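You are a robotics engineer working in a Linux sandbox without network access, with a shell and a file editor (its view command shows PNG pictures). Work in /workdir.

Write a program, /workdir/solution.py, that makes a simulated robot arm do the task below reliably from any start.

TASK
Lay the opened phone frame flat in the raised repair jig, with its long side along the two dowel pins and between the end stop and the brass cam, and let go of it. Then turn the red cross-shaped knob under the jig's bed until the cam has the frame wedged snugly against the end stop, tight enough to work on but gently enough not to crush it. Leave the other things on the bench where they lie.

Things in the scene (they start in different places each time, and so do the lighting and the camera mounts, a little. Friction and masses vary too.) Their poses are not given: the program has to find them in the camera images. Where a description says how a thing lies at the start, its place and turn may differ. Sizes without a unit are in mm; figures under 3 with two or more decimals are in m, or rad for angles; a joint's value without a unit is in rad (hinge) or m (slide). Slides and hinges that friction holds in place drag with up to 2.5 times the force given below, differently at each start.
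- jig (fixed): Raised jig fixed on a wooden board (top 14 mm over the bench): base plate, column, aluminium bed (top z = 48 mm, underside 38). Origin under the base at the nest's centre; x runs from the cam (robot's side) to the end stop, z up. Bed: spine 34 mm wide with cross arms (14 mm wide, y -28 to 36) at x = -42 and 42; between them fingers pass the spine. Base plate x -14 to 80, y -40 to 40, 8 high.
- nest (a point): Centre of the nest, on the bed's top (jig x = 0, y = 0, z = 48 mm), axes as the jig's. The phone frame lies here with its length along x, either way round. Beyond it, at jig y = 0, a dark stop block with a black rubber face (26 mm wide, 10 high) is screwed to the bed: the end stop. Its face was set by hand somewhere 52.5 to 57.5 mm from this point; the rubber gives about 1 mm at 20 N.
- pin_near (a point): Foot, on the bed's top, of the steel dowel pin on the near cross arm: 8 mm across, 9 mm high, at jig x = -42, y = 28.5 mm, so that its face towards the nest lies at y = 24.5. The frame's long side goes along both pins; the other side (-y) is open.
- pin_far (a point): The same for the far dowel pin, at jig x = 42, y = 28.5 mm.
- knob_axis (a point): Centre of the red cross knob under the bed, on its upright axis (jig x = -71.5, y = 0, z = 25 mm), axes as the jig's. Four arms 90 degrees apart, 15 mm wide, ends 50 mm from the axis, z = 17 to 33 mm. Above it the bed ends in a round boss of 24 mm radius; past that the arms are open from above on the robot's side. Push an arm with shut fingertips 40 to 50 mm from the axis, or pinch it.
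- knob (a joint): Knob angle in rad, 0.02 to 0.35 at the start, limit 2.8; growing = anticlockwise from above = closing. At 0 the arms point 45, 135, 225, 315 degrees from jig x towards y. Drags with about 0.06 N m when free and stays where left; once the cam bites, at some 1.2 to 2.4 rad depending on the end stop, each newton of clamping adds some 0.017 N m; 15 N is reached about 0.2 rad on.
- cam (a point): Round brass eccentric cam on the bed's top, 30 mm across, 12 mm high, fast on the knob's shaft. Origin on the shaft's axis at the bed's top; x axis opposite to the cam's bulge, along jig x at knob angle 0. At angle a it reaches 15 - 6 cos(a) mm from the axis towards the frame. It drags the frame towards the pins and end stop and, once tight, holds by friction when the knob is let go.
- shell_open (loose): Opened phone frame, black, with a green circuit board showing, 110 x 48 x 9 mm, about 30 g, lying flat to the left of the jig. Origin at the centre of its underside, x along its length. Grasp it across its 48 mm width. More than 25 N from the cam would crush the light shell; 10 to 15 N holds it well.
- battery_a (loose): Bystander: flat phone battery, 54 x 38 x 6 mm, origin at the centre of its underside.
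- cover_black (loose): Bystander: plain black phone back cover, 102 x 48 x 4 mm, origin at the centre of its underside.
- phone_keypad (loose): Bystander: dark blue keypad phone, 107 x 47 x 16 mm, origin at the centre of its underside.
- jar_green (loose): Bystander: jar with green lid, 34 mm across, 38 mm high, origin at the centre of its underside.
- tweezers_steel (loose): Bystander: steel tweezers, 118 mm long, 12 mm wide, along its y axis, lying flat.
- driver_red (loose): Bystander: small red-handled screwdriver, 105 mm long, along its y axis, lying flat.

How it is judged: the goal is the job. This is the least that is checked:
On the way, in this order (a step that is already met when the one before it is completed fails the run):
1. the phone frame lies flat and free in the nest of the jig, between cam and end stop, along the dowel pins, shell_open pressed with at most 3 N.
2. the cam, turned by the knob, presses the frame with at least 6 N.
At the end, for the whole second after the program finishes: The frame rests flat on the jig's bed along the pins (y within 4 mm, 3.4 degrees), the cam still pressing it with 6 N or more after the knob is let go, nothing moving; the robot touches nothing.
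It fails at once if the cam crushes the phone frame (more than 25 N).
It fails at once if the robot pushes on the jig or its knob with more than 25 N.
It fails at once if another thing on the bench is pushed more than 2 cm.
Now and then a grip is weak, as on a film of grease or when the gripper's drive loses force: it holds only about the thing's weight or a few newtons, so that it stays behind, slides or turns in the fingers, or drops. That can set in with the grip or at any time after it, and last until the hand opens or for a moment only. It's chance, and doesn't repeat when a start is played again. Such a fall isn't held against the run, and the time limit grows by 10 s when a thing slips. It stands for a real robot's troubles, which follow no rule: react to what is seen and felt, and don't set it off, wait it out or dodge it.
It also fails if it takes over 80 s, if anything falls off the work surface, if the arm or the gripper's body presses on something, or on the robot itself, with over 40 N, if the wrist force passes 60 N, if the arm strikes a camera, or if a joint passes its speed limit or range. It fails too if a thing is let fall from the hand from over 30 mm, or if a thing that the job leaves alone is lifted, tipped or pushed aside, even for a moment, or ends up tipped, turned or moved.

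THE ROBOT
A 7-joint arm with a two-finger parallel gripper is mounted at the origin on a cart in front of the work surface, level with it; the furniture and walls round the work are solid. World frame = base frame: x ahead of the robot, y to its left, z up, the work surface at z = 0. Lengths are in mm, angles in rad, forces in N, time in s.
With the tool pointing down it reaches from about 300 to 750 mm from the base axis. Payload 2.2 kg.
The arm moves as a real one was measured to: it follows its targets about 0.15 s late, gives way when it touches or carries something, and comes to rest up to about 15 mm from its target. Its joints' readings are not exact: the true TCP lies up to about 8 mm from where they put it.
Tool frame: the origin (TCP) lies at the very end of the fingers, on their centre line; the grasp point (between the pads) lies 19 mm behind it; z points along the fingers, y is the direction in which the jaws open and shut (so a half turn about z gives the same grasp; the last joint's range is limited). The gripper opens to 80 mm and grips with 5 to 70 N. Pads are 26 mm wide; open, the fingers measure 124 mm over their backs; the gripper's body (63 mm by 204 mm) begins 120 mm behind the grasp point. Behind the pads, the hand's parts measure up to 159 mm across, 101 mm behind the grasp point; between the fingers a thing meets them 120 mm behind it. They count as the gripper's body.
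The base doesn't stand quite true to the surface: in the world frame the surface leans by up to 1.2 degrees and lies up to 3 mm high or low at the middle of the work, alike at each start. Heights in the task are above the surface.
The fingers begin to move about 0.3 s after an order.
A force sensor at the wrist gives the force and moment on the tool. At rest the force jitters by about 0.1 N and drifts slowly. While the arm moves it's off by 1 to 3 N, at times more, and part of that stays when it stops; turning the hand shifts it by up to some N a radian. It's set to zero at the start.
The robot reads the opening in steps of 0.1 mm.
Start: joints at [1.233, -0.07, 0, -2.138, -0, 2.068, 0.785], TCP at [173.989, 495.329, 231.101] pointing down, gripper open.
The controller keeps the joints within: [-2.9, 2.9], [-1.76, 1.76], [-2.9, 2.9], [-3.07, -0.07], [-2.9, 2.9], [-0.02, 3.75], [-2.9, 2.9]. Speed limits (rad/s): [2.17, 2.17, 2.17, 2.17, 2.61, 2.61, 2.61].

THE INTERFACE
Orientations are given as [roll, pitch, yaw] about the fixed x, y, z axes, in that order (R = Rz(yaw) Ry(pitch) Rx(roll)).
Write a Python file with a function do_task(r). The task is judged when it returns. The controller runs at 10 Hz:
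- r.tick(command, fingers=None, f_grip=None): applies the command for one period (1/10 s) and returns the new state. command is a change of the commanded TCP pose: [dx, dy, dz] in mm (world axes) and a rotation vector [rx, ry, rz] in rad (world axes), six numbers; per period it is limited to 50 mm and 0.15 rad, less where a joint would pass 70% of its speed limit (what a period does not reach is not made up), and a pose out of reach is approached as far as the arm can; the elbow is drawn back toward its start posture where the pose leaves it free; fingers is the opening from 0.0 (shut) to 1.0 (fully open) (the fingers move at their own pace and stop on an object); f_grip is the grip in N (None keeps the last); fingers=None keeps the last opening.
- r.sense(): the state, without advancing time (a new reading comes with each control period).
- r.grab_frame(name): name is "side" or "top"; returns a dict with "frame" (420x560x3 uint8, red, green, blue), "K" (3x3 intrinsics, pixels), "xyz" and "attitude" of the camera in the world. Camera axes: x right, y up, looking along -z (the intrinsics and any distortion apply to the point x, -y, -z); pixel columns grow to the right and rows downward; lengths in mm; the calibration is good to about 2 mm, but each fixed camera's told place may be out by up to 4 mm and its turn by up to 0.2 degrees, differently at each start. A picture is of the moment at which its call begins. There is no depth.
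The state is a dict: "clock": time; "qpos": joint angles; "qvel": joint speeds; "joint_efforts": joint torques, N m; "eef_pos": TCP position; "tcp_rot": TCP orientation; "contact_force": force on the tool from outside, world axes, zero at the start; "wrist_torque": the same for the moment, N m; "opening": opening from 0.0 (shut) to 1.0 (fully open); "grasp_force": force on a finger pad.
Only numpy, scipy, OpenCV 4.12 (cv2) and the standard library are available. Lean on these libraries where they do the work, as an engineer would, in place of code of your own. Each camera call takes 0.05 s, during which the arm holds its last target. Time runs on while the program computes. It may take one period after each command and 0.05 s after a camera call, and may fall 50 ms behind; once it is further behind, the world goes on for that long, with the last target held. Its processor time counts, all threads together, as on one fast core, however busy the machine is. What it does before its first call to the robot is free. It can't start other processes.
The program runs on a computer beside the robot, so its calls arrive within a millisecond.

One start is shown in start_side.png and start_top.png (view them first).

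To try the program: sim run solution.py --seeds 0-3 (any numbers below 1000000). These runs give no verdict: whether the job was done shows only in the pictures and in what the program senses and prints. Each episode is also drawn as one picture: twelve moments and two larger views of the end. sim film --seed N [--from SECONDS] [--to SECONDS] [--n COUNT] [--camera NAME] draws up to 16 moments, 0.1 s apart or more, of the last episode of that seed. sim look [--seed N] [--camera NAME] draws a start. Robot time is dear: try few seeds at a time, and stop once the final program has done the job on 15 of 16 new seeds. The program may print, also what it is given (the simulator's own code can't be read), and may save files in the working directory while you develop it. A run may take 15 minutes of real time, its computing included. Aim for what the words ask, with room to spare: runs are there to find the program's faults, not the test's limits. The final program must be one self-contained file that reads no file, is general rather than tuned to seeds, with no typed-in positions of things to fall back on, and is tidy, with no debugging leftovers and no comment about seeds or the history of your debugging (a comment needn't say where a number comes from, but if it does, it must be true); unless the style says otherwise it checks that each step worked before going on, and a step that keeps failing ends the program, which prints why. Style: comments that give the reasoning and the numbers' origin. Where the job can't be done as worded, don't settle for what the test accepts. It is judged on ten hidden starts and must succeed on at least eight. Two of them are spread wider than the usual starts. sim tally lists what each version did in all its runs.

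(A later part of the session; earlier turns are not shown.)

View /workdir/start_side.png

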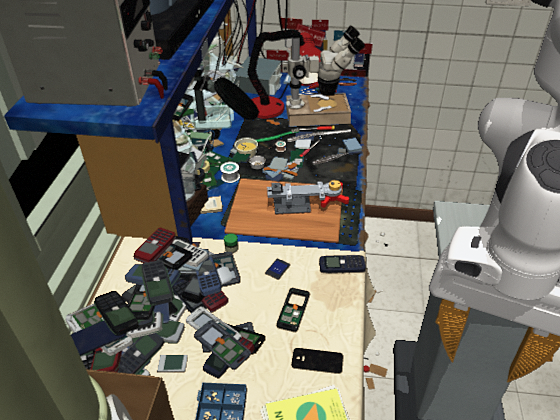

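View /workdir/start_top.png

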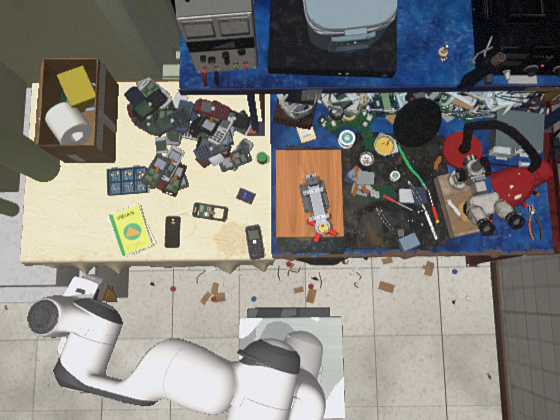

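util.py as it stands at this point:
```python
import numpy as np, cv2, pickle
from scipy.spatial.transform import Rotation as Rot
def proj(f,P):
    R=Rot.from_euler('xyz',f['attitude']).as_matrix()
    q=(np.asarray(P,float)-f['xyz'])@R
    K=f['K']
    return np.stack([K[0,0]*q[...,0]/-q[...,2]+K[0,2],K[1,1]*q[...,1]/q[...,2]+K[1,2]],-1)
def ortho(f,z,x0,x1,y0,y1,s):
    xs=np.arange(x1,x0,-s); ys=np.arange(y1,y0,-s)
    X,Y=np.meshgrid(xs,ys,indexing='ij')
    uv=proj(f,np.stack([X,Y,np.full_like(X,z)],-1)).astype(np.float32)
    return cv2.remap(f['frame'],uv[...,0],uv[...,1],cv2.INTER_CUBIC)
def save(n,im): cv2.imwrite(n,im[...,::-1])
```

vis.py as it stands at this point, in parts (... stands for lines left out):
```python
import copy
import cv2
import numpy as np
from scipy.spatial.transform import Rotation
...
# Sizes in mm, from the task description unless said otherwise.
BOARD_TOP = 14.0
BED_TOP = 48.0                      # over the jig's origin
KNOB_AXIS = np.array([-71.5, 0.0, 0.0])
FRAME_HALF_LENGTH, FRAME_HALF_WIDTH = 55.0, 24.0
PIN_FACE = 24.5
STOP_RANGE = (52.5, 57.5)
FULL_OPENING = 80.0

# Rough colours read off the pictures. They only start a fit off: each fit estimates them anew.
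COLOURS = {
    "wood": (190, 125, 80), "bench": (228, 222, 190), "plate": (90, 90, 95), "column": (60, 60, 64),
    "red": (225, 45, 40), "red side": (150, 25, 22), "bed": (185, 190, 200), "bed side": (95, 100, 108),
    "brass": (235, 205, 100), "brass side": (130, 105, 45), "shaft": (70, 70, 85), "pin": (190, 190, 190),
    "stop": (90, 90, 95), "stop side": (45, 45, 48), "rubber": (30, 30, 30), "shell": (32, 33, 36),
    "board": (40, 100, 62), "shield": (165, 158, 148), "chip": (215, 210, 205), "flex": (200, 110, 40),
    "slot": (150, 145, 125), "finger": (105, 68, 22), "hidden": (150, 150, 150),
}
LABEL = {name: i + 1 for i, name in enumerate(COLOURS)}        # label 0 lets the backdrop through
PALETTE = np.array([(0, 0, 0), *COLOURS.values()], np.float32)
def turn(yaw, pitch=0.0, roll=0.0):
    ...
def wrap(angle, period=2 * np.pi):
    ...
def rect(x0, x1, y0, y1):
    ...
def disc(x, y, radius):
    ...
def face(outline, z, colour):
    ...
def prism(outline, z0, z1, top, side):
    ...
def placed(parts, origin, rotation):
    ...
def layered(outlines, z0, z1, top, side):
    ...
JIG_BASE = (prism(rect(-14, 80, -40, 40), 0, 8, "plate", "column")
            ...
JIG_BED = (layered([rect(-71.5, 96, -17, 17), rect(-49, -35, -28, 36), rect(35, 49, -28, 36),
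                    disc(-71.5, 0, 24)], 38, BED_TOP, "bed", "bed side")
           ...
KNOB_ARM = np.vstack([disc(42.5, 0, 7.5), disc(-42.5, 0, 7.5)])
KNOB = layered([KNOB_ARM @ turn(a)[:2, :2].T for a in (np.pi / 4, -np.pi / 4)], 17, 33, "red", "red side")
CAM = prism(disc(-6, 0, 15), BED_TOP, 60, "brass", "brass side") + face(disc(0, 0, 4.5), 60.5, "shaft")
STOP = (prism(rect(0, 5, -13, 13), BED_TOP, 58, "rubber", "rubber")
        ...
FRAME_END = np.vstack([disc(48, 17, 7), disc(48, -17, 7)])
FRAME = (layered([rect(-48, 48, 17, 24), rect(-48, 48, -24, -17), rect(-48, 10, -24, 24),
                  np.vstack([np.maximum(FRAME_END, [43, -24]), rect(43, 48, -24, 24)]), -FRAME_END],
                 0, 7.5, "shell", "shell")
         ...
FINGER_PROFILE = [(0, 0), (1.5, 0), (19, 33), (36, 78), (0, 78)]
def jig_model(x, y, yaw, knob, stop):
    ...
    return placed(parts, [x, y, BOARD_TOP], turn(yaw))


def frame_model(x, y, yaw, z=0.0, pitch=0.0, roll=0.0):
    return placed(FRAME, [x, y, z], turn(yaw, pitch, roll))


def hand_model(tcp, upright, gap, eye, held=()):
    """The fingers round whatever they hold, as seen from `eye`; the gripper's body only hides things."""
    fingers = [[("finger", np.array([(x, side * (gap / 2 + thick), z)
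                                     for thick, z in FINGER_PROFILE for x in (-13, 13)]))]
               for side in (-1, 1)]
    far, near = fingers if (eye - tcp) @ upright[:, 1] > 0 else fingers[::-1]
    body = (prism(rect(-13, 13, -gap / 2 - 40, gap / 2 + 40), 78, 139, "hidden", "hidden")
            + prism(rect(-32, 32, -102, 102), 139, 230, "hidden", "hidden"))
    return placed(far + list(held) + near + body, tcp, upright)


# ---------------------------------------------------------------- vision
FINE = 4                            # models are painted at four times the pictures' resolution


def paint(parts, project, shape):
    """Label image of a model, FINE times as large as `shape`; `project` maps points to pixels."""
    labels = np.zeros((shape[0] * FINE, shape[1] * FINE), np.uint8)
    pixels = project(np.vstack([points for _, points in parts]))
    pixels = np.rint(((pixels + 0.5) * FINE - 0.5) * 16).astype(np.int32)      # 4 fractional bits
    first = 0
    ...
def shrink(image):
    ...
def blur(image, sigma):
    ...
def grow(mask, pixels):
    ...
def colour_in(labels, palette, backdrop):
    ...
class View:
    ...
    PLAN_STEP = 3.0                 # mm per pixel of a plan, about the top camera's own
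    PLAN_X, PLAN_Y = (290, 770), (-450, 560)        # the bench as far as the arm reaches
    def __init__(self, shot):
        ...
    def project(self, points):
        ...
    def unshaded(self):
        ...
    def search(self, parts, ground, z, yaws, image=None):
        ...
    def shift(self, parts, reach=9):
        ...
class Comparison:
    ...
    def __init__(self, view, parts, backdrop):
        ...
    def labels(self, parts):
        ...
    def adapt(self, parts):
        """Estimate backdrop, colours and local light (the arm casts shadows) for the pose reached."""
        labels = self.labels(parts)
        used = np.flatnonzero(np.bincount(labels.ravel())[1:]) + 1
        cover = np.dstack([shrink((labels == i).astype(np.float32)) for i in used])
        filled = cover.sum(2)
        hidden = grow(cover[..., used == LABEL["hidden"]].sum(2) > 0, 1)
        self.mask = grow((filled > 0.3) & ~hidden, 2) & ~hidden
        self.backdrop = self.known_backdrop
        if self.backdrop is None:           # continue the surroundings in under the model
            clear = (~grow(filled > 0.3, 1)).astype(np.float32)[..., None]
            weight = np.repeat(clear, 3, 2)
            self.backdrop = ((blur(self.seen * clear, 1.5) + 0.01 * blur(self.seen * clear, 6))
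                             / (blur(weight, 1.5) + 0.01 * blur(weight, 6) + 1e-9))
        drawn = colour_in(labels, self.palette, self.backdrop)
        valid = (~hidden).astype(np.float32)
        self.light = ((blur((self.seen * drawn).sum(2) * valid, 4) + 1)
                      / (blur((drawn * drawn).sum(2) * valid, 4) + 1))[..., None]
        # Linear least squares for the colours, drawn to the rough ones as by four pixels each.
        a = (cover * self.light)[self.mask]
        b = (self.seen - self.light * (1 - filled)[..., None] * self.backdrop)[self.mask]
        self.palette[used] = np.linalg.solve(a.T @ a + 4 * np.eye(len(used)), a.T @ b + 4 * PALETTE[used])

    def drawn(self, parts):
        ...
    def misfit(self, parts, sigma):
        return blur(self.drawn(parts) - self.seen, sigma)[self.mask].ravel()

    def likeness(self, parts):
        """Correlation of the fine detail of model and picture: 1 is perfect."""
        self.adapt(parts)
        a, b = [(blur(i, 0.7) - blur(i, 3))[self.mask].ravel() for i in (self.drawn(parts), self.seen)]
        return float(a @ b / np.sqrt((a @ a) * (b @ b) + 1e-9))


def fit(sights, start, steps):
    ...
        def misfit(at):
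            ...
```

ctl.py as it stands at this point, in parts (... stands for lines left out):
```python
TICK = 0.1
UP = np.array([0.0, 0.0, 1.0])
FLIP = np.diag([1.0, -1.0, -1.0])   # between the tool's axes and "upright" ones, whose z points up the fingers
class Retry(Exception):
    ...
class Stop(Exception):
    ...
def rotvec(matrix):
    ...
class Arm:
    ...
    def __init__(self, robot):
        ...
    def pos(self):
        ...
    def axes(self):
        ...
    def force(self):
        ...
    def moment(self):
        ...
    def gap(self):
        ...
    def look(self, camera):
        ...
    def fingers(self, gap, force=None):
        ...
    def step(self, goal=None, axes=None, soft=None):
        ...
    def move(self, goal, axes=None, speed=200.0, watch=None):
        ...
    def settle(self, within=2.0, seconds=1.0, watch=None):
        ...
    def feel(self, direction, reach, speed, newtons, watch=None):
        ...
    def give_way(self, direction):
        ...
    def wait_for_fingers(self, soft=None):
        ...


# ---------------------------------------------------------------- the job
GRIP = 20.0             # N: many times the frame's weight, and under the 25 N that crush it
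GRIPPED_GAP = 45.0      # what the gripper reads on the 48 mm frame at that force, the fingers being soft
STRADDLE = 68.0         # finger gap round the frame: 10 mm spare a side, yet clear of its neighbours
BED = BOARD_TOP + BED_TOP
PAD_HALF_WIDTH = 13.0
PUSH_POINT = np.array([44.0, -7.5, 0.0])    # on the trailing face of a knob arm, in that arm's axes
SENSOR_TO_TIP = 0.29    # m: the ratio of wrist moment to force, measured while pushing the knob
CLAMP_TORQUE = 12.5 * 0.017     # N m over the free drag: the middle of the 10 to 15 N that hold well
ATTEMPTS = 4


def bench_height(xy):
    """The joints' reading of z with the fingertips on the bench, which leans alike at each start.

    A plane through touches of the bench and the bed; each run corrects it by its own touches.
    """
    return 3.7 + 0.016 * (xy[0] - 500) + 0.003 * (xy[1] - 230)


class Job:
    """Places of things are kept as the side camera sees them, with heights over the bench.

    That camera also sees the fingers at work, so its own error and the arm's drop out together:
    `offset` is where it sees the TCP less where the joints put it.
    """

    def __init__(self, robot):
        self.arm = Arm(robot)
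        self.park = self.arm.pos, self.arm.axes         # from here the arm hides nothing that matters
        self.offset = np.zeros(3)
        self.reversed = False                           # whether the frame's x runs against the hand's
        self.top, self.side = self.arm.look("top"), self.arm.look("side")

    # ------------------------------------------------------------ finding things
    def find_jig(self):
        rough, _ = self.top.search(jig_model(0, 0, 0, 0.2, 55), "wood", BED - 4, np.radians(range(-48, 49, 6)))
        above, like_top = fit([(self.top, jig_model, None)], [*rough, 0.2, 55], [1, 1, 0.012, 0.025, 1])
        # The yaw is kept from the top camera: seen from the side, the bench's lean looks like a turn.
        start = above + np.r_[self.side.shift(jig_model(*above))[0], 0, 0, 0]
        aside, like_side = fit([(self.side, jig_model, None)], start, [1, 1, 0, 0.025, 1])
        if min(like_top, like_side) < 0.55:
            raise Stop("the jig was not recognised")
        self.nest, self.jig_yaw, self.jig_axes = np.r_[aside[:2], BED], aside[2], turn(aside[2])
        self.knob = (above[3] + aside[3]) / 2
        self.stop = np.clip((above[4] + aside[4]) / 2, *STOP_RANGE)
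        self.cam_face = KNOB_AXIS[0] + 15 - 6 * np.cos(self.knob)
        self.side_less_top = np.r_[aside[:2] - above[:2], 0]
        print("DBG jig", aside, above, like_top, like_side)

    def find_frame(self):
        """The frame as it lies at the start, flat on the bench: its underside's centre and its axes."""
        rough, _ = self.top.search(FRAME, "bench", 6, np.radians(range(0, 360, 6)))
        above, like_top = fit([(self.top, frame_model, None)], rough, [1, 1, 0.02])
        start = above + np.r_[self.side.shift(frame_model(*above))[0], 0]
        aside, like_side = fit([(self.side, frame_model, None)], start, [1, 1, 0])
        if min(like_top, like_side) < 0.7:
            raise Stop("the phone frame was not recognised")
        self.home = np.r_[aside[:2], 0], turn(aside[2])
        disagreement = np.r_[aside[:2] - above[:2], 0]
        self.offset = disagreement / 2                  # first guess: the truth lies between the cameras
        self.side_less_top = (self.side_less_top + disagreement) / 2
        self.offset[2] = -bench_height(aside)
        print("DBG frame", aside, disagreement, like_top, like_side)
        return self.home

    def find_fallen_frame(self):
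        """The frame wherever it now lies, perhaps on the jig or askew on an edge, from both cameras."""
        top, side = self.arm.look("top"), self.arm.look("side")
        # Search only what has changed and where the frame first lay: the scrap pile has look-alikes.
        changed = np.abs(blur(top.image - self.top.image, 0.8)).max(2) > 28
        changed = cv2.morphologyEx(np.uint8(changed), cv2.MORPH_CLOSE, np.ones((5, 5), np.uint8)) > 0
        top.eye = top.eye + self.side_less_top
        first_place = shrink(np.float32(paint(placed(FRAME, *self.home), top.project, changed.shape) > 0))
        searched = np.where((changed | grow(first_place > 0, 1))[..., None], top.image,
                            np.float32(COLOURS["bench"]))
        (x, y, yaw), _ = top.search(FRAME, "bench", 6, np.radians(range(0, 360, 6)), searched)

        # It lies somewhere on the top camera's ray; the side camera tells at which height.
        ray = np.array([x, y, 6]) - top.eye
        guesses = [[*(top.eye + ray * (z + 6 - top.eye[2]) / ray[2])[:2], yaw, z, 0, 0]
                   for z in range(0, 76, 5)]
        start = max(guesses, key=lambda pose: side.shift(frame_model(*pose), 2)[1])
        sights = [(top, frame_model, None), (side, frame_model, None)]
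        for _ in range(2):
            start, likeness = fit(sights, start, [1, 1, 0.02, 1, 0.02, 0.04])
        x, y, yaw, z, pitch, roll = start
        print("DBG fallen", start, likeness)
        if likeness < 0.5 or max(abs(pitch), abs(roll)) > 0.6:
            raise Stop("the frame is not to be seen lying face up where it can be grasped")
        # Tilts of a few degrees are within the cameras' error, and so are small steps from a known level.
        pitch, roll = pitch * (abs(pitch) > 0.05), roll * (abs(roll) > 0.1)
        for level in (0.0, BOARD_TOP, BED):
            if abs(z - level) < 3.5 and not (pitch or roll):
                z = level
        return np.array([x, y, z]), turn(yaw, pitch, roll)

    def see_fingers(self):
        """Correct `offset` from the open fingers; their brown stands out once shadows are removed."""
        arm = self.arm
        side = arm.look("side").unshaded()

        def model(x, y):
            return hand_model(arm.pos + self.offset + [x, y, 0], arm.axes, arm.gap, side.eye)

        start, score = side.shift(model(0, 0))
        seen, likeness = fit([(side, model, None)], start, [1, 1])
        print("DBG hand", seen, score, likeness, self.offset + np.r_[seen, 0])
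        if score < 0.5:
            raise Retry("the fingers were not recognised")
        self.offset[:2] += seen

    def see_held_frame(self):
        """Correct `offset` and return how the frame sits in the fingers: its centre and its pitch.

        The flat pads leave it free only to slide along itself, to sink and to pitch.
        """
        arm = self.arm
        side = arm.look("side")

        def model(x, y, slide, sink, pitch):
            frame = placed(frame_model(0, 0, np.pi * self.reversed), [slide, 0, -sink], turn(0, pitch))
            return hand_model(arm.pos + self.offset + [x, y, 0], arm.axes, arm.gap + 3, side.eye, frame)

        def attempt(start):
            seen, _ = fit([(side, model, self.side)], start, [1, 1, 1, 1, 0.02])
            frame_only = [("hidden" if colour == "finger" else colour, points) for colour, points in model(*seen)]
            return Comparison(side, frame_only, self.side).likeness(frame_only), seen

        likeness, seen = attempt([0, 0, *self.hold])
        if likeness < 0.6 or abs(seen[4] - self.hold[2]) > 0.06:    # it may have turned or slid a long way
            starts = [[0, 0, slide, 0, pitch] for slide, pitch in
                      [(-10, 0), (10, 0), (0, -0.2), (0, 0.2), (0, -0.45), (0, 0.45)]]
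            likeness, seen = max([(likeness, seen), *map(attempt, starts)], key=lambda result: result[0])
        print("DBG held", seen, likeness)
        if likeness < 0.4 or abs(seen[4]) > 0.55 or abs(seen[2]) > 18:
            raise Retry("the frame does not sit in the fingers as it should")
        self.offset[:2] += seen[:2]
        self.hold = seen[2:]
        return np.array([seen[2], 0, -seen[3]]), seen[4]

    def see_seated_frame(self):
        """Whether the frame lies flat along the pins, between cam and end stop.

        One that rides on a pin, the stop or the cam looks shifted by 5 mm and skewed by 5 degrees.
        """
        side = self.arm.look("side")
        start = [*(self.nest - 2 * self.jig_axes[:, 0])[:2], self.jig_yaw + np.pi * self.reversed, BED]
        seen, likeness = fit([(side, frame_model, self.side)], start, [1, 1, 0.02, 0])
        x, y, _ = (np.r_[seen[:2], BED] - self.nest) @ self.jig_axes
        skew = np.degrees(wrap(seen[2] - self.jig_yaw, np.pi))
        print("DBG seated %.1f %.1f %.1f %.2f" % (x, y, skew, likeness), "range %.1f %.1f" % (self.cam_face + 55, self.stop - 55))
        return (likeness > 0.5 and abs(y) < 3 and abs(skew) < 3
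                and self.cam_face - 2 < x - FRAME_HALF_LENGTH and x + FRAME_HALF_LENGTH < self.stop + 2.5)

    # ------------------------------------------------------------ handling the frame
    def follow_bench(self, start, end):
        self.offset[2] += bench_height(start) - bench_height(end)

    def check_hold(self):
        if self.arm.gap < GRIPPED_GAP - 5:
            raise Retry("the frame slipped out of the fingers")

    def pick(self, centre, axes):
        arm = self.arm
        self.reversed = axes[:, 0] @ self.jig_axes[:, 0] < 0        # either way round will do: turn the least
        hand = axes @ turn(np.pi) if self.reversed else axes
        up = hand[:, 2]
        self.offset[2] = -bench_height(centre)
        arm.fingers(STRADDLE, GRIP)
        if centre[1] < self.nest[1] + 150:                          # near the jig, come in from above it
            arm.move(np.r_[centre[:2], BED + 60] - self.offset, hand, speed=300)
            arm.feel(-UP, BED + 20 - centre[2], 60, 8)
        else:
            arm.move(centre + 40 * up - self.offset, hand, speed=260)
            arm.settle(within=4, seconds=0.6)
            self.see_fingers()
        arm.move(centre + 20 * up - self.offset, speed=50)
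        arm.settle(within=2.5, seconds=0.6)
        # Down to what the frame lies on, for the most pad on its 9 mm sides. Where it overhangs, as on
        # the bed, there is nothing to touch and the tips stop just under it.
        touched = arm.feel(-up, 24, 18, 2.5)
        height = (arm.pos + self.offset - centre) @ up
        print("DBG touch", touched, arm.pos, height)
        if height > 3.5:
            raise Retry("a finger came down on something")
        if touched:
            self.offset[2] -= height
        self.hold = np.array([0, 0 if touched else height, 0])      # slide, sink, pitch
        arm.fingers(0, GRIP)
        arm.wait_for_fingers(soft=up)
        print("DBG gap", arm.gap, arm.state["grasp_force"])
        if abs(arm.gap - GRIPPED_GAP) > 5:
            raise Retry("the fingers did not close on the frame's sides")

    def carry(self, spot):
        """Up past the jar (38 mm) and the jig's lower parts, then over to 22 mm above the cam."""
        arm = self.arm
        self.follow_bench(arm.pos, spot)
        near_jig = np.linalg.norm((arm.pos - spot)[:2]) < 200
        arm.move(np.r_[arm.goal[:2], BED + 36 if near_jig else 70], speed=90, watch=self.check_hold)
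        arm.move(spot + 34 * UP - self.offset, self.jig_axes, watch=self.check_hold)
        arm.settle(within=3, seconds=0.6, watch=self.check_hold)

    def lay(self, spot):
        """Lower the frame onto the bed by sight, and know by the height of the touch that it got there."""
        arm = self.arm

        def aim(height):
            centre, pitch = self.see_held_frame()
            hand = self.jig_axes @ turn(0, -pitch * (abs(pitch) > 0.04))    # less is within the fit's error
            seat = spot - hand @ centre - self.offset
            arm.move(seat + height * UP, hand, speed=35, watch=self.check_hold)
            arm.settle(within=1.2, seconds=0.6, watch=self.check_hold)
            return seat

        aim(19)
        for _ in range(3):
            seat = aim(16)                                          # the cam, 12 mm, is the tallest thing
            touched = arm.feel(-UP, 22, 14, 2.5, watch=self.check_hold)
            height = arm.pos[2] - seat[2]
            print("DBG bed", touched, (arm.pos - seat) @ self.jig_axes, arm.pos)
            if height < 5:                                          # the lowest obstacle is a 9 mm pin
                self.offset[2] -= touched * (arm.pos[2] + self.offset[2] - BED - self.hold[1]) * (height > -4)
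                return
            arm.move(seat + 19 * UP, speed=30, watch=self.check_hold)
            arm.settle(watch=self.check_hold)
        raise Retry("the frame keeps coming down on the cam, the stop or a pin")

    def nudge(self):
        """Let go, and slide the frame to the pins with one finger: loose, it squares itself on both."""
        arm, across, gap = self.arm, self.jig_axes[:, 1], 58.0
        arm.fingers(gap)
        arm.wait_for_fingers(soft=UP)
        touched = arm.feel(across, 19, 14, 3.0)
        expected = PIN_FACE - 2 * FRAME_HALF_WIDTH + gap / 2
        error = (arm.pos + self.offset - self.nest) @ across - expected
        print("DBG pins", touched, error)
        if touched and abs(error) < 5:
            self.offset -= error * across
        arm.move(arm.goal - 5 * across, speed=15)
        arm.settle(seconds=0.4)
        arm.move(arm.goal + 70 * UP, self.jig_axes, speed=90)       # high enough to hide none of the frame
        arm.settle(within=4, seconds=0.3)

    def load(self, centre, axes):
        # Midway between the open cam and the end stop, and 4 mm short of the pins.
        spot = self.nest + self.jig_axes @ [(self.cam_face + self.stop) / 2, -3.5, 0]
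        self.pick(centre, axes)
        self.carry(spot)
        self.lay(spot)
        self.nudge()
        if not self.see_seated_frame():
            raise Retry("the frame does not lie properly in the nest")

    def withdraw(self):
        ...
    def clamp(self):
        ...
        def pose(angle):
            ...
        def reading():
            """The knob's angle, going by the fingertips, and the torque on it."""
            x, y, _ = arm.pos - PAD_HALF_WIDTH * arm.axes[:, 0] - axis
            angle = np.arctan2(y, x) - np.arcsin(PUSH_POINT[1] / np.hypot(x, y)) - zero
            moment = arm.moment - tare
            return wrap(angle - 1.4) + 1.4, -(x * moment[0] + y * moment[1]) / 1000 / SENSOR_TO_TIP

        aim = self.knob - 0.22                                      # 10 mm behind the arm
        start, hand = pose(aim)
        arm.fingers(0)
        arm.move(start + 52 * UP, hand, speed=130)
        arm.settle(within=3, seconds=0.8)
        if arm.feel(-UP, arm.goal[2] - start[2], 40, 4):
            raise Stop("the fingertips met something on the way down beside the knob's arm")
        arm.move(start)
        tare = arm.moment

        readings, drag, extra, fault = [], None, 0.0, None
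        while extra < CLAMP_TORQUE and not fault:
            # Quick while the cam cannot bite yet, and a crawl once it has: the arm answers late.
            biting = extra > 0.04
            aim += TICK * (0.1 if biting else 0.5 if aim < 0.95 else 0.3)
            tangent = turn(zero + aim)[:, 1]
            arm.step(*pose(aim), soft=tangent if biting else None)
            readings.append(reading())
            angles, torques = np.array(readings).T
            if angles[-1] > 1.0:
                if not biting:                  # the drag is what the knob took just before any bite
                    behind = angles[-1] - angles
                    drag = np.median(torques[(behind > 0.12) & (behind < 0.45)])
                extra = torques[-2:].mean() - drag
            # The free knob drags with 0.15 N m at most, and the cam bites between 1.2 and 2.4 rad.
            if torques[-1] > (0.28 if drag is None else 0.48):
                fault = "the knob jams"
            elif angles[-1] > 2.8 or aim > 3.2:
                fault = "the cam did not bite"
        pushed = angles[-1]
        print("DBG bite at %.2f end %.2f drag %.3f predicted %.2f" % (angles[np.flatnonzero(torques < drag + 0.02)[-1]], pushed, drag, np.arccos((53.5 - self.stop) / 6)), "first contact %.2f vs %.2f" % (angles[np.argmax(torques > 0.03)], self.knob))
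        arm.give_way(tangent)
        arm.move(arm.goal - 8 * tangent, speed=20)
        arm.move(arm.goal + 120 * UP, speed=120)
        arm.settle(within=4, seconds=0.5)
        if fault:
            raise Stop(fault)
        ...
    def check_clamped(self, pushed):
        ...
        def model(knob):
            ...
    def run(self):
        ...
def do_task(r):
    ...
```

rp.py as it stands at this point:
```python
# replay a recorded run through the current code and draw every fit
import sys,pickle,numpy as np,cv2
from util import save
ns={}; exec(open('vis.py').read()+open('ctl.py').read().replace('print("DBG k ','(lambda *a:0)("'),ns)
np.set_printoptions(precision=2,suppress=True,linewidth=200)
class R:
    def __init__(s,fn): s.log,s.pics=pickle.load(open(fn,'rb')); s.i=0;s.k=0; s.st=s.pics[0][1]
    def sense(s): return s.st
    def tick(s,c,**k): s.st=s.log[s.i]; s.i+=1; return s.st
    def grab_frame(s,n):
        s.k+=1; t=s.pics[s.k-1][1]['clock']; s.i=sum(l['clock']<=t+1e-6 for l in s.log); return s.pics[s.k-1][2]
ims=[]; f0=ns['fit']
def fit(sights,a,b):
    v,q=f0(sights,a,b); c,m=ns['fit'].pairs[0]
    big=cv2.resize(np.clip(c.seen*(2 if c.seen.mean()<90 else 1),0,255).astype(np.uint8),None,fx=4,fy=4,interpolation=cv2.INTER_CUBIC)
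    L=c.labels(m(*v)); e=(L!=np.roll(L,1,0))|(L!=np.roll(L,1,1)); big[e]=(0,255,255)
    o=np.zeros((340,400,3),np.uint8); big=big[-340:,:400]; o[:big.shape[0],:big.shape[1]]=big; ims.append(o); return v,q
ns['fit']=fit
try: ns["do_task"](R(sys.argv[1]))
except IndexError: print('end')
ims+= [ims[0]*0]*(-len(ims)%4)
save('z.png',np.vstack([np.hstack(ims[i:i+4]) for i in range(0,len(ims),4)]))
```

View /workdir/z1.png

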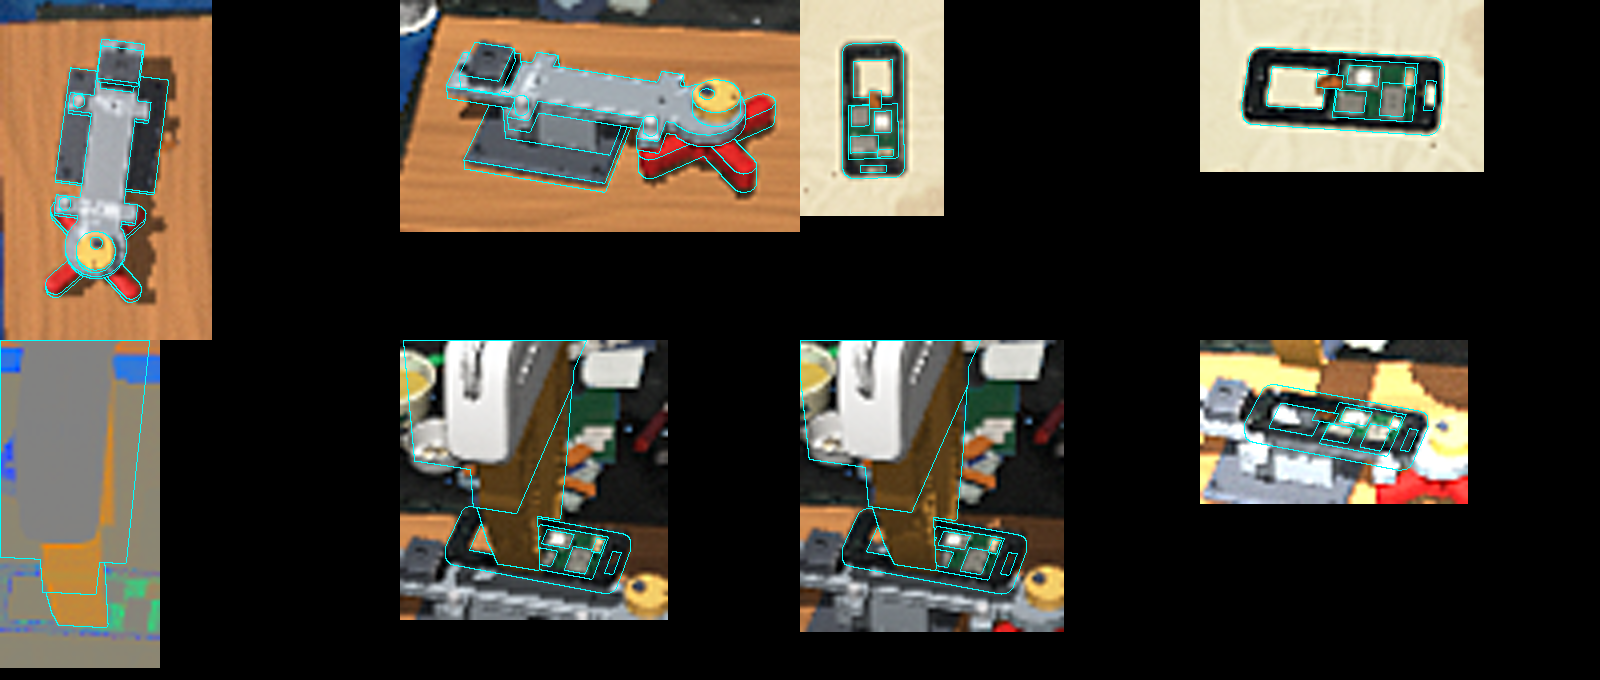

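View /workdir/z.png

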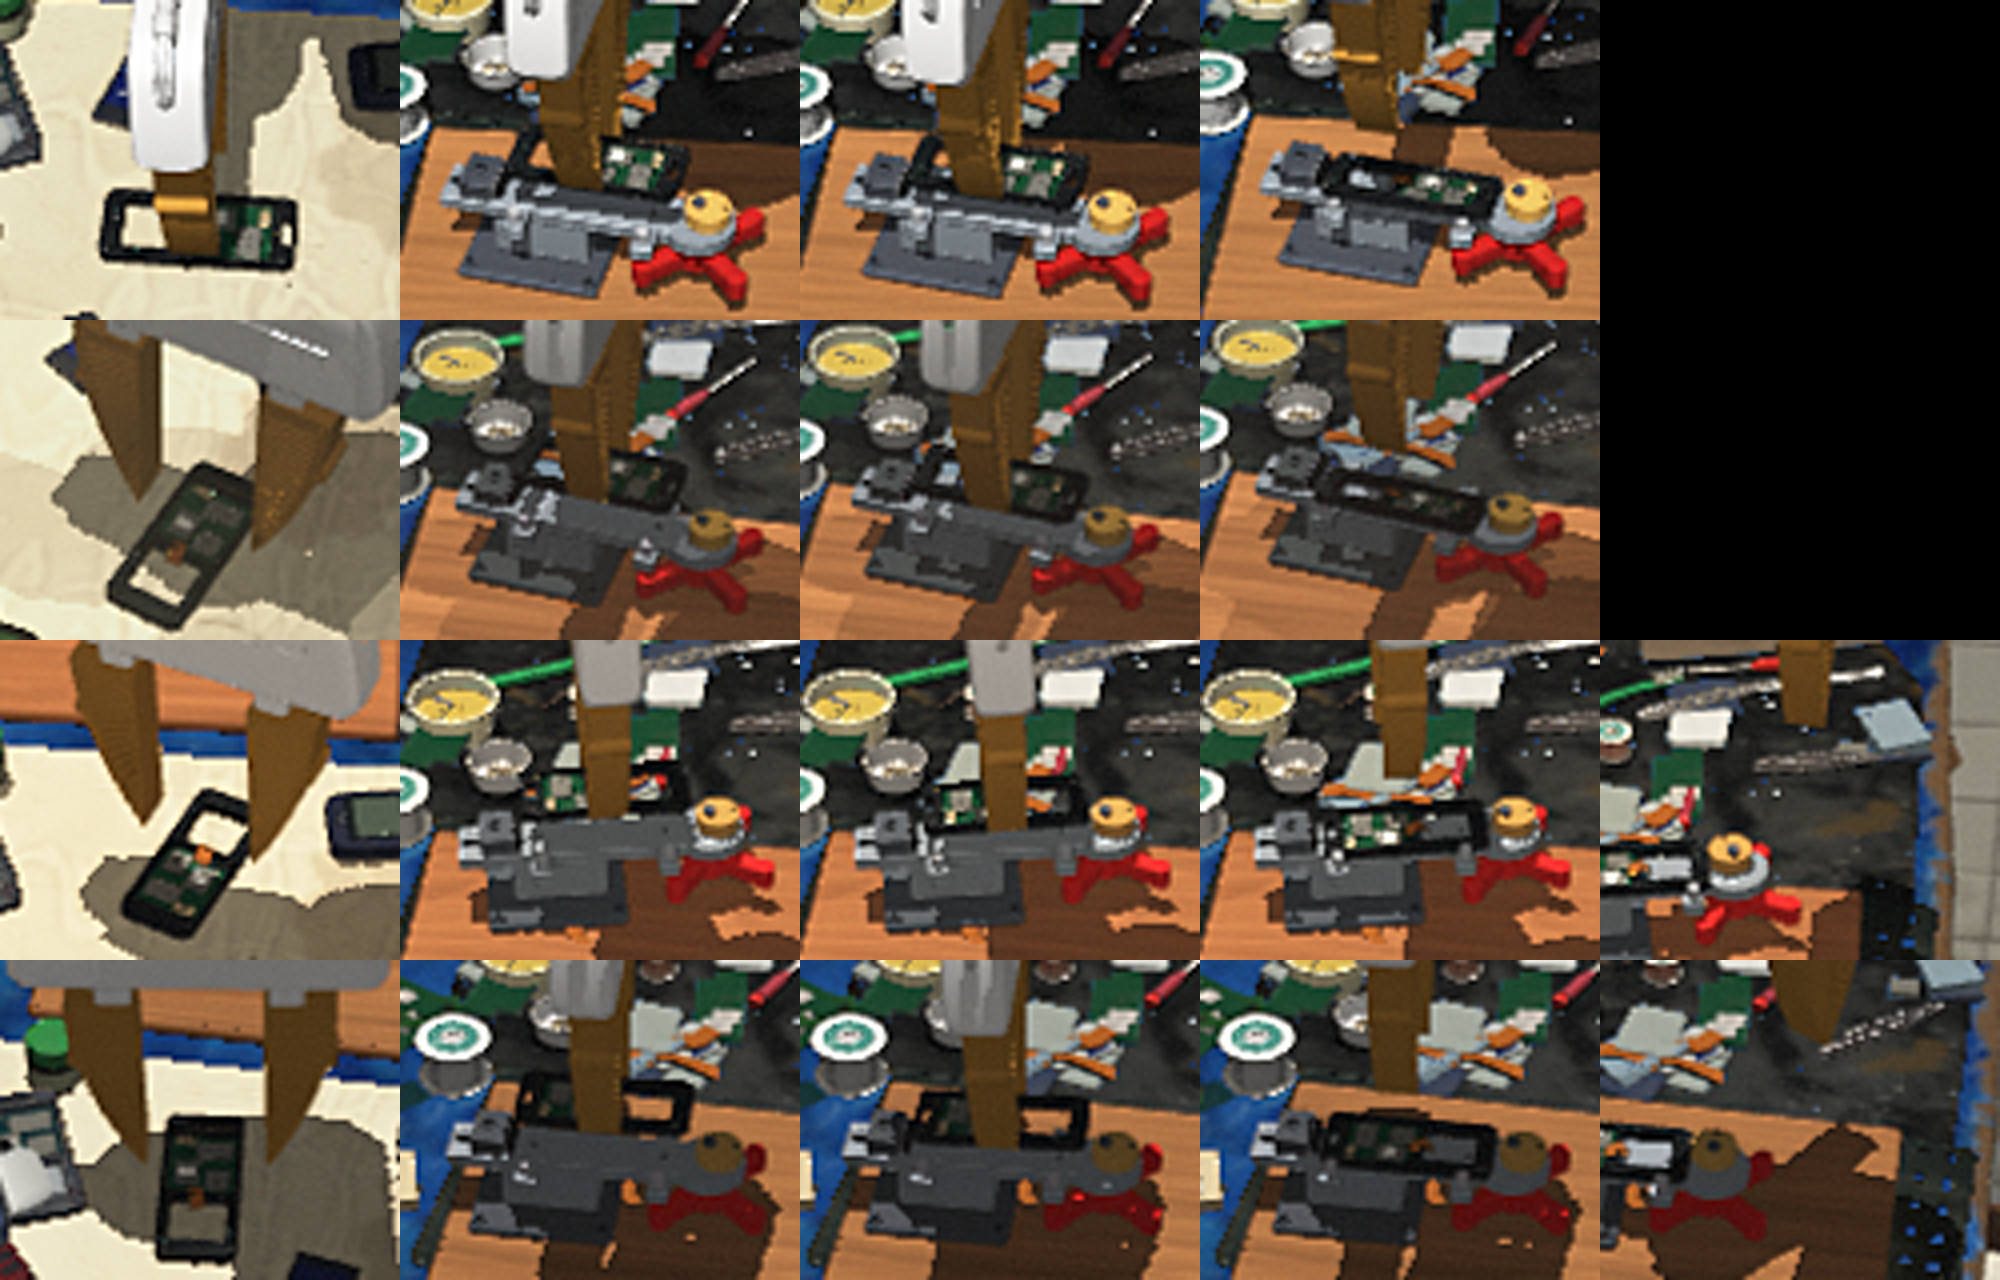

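```bash
cd /workdir; python3 - <<'E'
def rep(s,a,b):
    assert s.count(a)==1,(s.count(a),a); return s.replace(a,b)
def between(s,a,b,new):
    i=s.index(a); j=s.index(b,i); return s[:i]+new+s[j:]
s=open('vis.py').read()
s=rep(s,'''        valid = (~hidden).astype(np.float32)
''','''        self.visible = valid = np.float32(~hidden)
''')
s=rep(s,"blur(self.drawn(parts) - self.seen, sigma)","blur((self.drawn(parts) - self.seen) * self.visible[..., None], sigma)")
s=rep(s,'''        a, b = [(blur(i, 0.7) - blur(i, 3))[self.mask].ravel() for i in (self.drawn(parts), self.seen)]
''','''        visible = self.visible[..., None]
        a, b = [(blur(i * visible, 0.7) / (blur(visible, 0.7)[..., None] + 1e-6)
                 - blur(i * visible, 3) / (blur(visible, 3)[..., None] + 1e-6))[self.mask].ravel()
                for i in (self.drawn(parts), self.seen)]
''')
s=between(s,"def hand_model","# ---------------------------------------------------------------- vision",'''def hand_model(tcp, upright, gap, eye, held=()):
    """The fingers as seen from `eye`, or what they hold. Parts coloured "hidden" only mask things.

    Round a held thing the fingers are such a mask too, 2 mm oversize: dark on dark, they would mislead.
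    """
    colour, half_width = ("hidden", PAD_HALF_WIDTH + 2) if held else ("finger", PAD_HALF_WIDTH)
    fingers = [[(colour, np.array([(x, side * (gap / 2 + thick), z)
                                   for thick, z in FINGER_PROFILE for x in (-half_width, half_width)]))]
               for side in (-1, 1)]
    far, near = fingers if (eye - tcp) @ upright[:, 1] > 0 else fingers[::-1]
    body = (prism(rect(-13, 13, -gap / 2 - 40, gap / 2 + 40), 78, 139, "hidden", "hidden")
            + prism(rect(-32, 32, -102, 102), 139, 230, "hidden", "hidden"))
    return placed(far + list(held) + near + body, tcp, upright)


''')
s=rep(s,"FULL_OPENING = 80.0\n","FULL_OPENING = 80.0\nPAD_HALF_WIDTH = 13.0\n")
open('vis.py','w').write(s)

s=open('ctl.py').read()
s=rep(s,"PAD_HALF_WIDTH = 13.0\n","")
s=between(s,"ATTEMPTS = 4","class Job",'''# The joints' reading of z with the fingertips on the bench: alike at each start, and within 1 mm of this
# wherever I touched it. Each run corrects it by its own touches.
BENCH_READING = 3.3
ATTEMPTS = 4


''')
s=rep(s,"        self.offset[2] = -bench_height(aside)\n","        self.offset[2] = -BENCH_READING\n")
s=rep(s,"        self.offset[2] = -bench_height(centre)\n","")
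s=rep(s,"        self.follow_bench(arm.pos, spot)\n","")
s=between(s,"    def follow_bench","    def check_hold","")
s=between(s,"    def see_held_frame","    def see_seated_frame",'''    def see_held_frame(self, sink):
        """Update `hold`: where the frame's centre lies along and across the hand, and its pitch.

        One camera cannot tell how far the frame has sunk, so that is taken from the pick. Should it have
        sunk since, it looks nearer to the pins than it is, which errs towards the nest's open side.
        """
        arm = self.arm
        side = arm.look("side")

        def model(along, across, pitch):
            frame = placed(frame_model(0, 0, np.pi * self.reversed), [along, 0, -sink], turn(0, pitch))
            return hand_model(arm.pos + self.offset + across * arm.axes[:, 1], arm.axes,
                              2 * FRAME_HALF_WIDTH, side.eye, frame)

        def attempt(start):
            return fit([(side, model, self.side)], start, [1, 1, 0.02])

        seen, likeness = attempt(self.hold)
        if likeness < 0.7 or abs(seen[2] - self.hold[2]) > 0.06:    # it may have turned or slid a long way
            starts = [(-8, 0, 0), (8, 0, 0), (0, 8, 0), (0, 0, -0.2), (0, 0, 0.2), (0, 0, -0.45), (0, 0, 0.45)]
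            seen, likeness = max([(seen, likeness), *map(attempt, starts)], key=lambda result: result[1])
        print("DBG held", seen, likeness)
        if likeness < 0.45 or np.any(np.abs(seen) > [18, 14, 0.55]):
            raise Retry("the frame does not sit in the fingers as it should")
        self.hold = seen

''')
s=rep(s,"One that rides on a pin, the stop or the cam looks shifted by 5 mm and skewed by 5 degrees.","One that rides on the stop or the cam looks skewed by 5 degrees; on the pins it is rolled by 0.2 rad.")
s=rep(s,'''np.pi * self.reversed, BED]
        seen, likeness = fit([(side, frame_model, self.side)], start, [1, 1, 0.02, 0])''','''np.pi * self.reversed, BED, 0, 0]
        seen, likeness = fit([(side, frame_model, self.side)], start, [1, 1, 0.02, 0, 0, 0.05])''')
s=rep(s,'''"DBG seated %.1f %.1f %.1f %.2f" % (x, y, skew, likeness)''','''"DBG seated %.1f %.1f %.1f roll %.2f %.2f" % (x, y, skew, seen[5], likeness)''')
s=rep(s,"abs(y) < 3 and abs(skew) < 3\n","abs(y) < 3 and abs(skew) < 3 and abs(seen[5]) < 0.12\n")
s=rep(s,'''        self.hold = np.array([0, 0 if touched else height, 0])      # slide, sink, pitch
''','''        self.hold = np.array([(centre - arm.pos - self.offset) @ hand[:, 0], 0, 0])
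''')
s=rep(s,'''sides")

''','''sides")
        return 0.0 if touched else height

''')
s=rep(s,'''    def pick(self, centre, axes):
''','''    def pick(self, centre, axes):
        """Grasp the frame across its middle; returns how far its underside lies beyond the fingertips."""
''')
s=rep(s,"def lay(self, spot):","def lay(self, spot, sink):")
s=rep(s,'''            centre, pitch = self.see_held_frame()
            hand = self.jig_axes @ turn(0, -pitch * (abs(pitch) > 0.04))    # less is within the fit's error
            seat = spot - hand @ centre - self.offset
''','''            self.see_held_frame(sink)
            along, across, pitch = self.hold
            hand = self.jig_axes @ turn(0, -pitch * (abs(pitch) > 0.06))    # less is within the fit's error
            seat = spot - hand @ [along, across, -sink] - self.offset
''')
s=rep(s,"        aim(19)\n","        as_picked = self.hold[0]\n        aim(19)\n")
s=rep(s,'''                self.offset[2] -= touched * (arm.pos[2] + self.offset[2] - BED - self.hold[1]) * (height > -4)
                return
''','''                # The frame's first few mm of apparent shift are the arm's error here; more is a slip.
                self.offset += self.jig_axes @ np.clip([self.hold[0] - as_picked, self.hold[1], 0], -3, 3)
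                return
''')
s=rep(s,'''        if touched and abs(error) < 5:
            self.offset -= error * across
''','')
s=rep(s,'''        arm.settle(within=4, seconds=0.3)

    def load''','''        arm.settle(within=4, seconds=0.3)
        if not touched or abs(error) > 6:
            raise Retry("the frame was not felt against the pins")
        self.offset -= error * across

    def load''')
s=rep(s,"        self.pick(centre, axes)\n","        sink = self.pick(centre, axes)\n")
s=rep(s,"self.lay(spot)","self.lay(spot, sink)")
s=rep(s,'''                fault = "the knob jams"
''','''                fault = "the knob jams"
            elif angles[-1] > self.knob + 0.4 and torques.max() < 0.025:
                fault = "the fingertips missed the knob's arm"
''')
s=rep(s,'''        print("DBG bite at''','''        if drag: print("DBG bite at''')
open('ctl.py','w').write(s)
E
cat > th2.py <<'E'
import sys,pickle,glob,numpy as np
ns={}; exec(open('vis.py').read()+open('ctl.py').read(),ns)
np.set_printoptions(precision=2,suppress=True,linewidth=200)
exec(open('rp.py').read().split('ims=[]')[0].split('linewidth=200)')[1])
for fn in sorted(glob.glob('d/run_*'))[1:]:
    r=R(fn); print(fn)
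    try:
        j=ns['Job'](r); j.find_jig(); c,a=j.find_frame(); j.reversed=a[:,0]@j.jig_axes[:,0]<0
        for k in range(2,6):
            r.st=r.pics[k][1]; r.k=k
            if k==2: j.see_fingers(); j.hold=np.zeros(3)
            elif k<5: j.see_held_frame(0)
            else: j.see_seated_frame()
    except Exception as e: print(repr(e))
E
python3 th2.py | grep -v 'DBG jig\|DBG frame'
```

```text
d/run_1799216880370.pkl
DBG hand [-3.5   5.75] 0.8393886685371399 0.9027244448661804 [-6.65  7.74 -3.3 ]
DBG held [0.23 4.51 0.02] 0.7487398982048035
DBG held [0.11 3.52 0.  ] 0.8013479113578796
DBG seated -3.8 -0.4 -0.6 roll 0.07 0.82 range -7.3 1.6
d/run_1799217076529.pkl
DBG hand [-6.18  2.69] 0.901780903339386 0.9302355647087097 [-3.75  1.97 -3.3 ]
DBG held [ 2.81  6.44 -0.  ] 0.8489876389503479
DBG held [ 2.5   6.46 -0.03] 0.866119921207428
DBG seated -3.9 6.1 -0.1 roll 0.31 0.88 range -7.5 1.0
d/run_1799217076618.pkl
DBG hand [-3.67 -0.38] 0.9017570614814758 0.9180152416229248 [-3.3  -1.33 -3.3 ]
DBG held [ 0.93 -1.1   0.01] 0.9451587796211243
DBG held [ 0.96 -0.66  0.04] 0.9184913635253906
DBG seated -4.4 -0.9 -1.2 roll -0.06 0.83 range -7.5 -0.6
d/run_1799217076691.pkl
DBG hand [-5.2   4.43] 0.8429543972015381 0.9294548630714417 [-4.01 -0.05 -3.3 ]
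DBG held [1.17 1.79 0.02] 0.9213868975639343
DBG held [0.66 1.59 0.01] 0.8909726738929749
DBG seated -4.6 -0.2 0.8 roll -0.06 0.80 range -7.4 -0.5
d/run_1799217076741.pkl
DBG hand [-1.1   7.07] 0.8756043314933777 0.9422492980957031 [-0.9   9.05 -3.3 ]
DBG held [-2.82  9.18 -0.01] 0.7558479905128479
DBG held [-2.93  9.85 -0.02] 0.7259508967399597
DBG seated -1.9 1.2 -0.8 roll 0.24 0.90 range -7.5 1.0
```

```bash
cd /workdir; cat > zz.py <<'E'
import sys,pickle
from util import *
from vis import View,hand_model,paint
rows=[]
for fn,off in (('d/run_1799217076741.pkl',[-.9,9,-3.3]),('d/run_1799217076529.pkl',[-3.7,2,-3.3]),('d/run_1799217076618.pkl',[-3.3,-1.3,-3.3])):
    log,pics=pickle.load(open(fn,'rb')); row=[]
    for n,s,f in pics[3:6]:
        up=Rot.from_euler('xyz',s['tcp_rot']).as_matrix()@np.diag([1,-1,-1]); p=s['eef_pos']+off
        print(s['clock'],s['eef_pos'],s['opening']*80,s['grasp_force'],np.degrees(Rot.from_matrix(up).as_euler('xyz')))
        u,v=proj(f,p); u=int(u);v=int(v)
        im=f['frame'][v-30:v+24,u-32:u+32]; im=(255*(im/255.)**0.55).astype(np.uint8)
        im=cv2.resize(im,None,fx=10,fy=10,interpolation=cv2.INTER_CUBIC)
        for sx in (-13,13):
            a,b=proj(f,p+up@[sx,s['opening']*40,0]); cv2.circle(im,(int((a-u+32.5)*10),int((b-v+30.5)*10)),4,(0,255,255),-1)
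        row.append(im)
    rows.append(np.hstack(row))
save('z.png',np.vstack(rows))
E
python3 zz.py
```

View /workdir/z.png

```text
8.8417 [554.82275735 -44.67327301 101.56198583] 44.98285714285715 19.99527543783188 [-0.80420546 -0.43169051 -9.43378559]
9.7917 [557.37628928 -44.26105038  94.36417124] 44.98285714285715 19.995303601026535 [-0.05030567  0.30908999 -9.3754764 ]
16.0417 [564.37073908 -32.37672168 151.13098383] 57.93987577639753 0.0 [ 0.14765388 -1.12212239 -9.66123499]
9.2333 [ 553.25311382 -101.76627671   99.91147629] 45.227329192546584 19.959281980991364 [-0.67063733 -0.37676242 -9.37359293]
10.1833 [548.65067535 -95.13391086  93.21605192] 45.227329192546584 19.959224313497543 [  0.3484356    0.79253242 -10.02201203]
17.2333 [550.22438517 -81.89207392 146.54165157] 57.93987577639753 0.0 [  0.0915259   -0.56703129 -10.16642164]
10.3167 [584.00524985 -59.46677266 100.47196173] 45.227329192546584 19.97350126504898 [-0.05690416 -0.56287897  1.82015485]
11.2667 [583.31375085 -60.26369631  86.24424712] 45.227329192546584 19.973457902669907 [0.12630003 0.7912414  2.32345319]
17.5167 [586.48641793 -59.16882148 136.51664646] 57.93987577639753 0.0 [-0.4378367  -1.22318482  1.67094134]
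```

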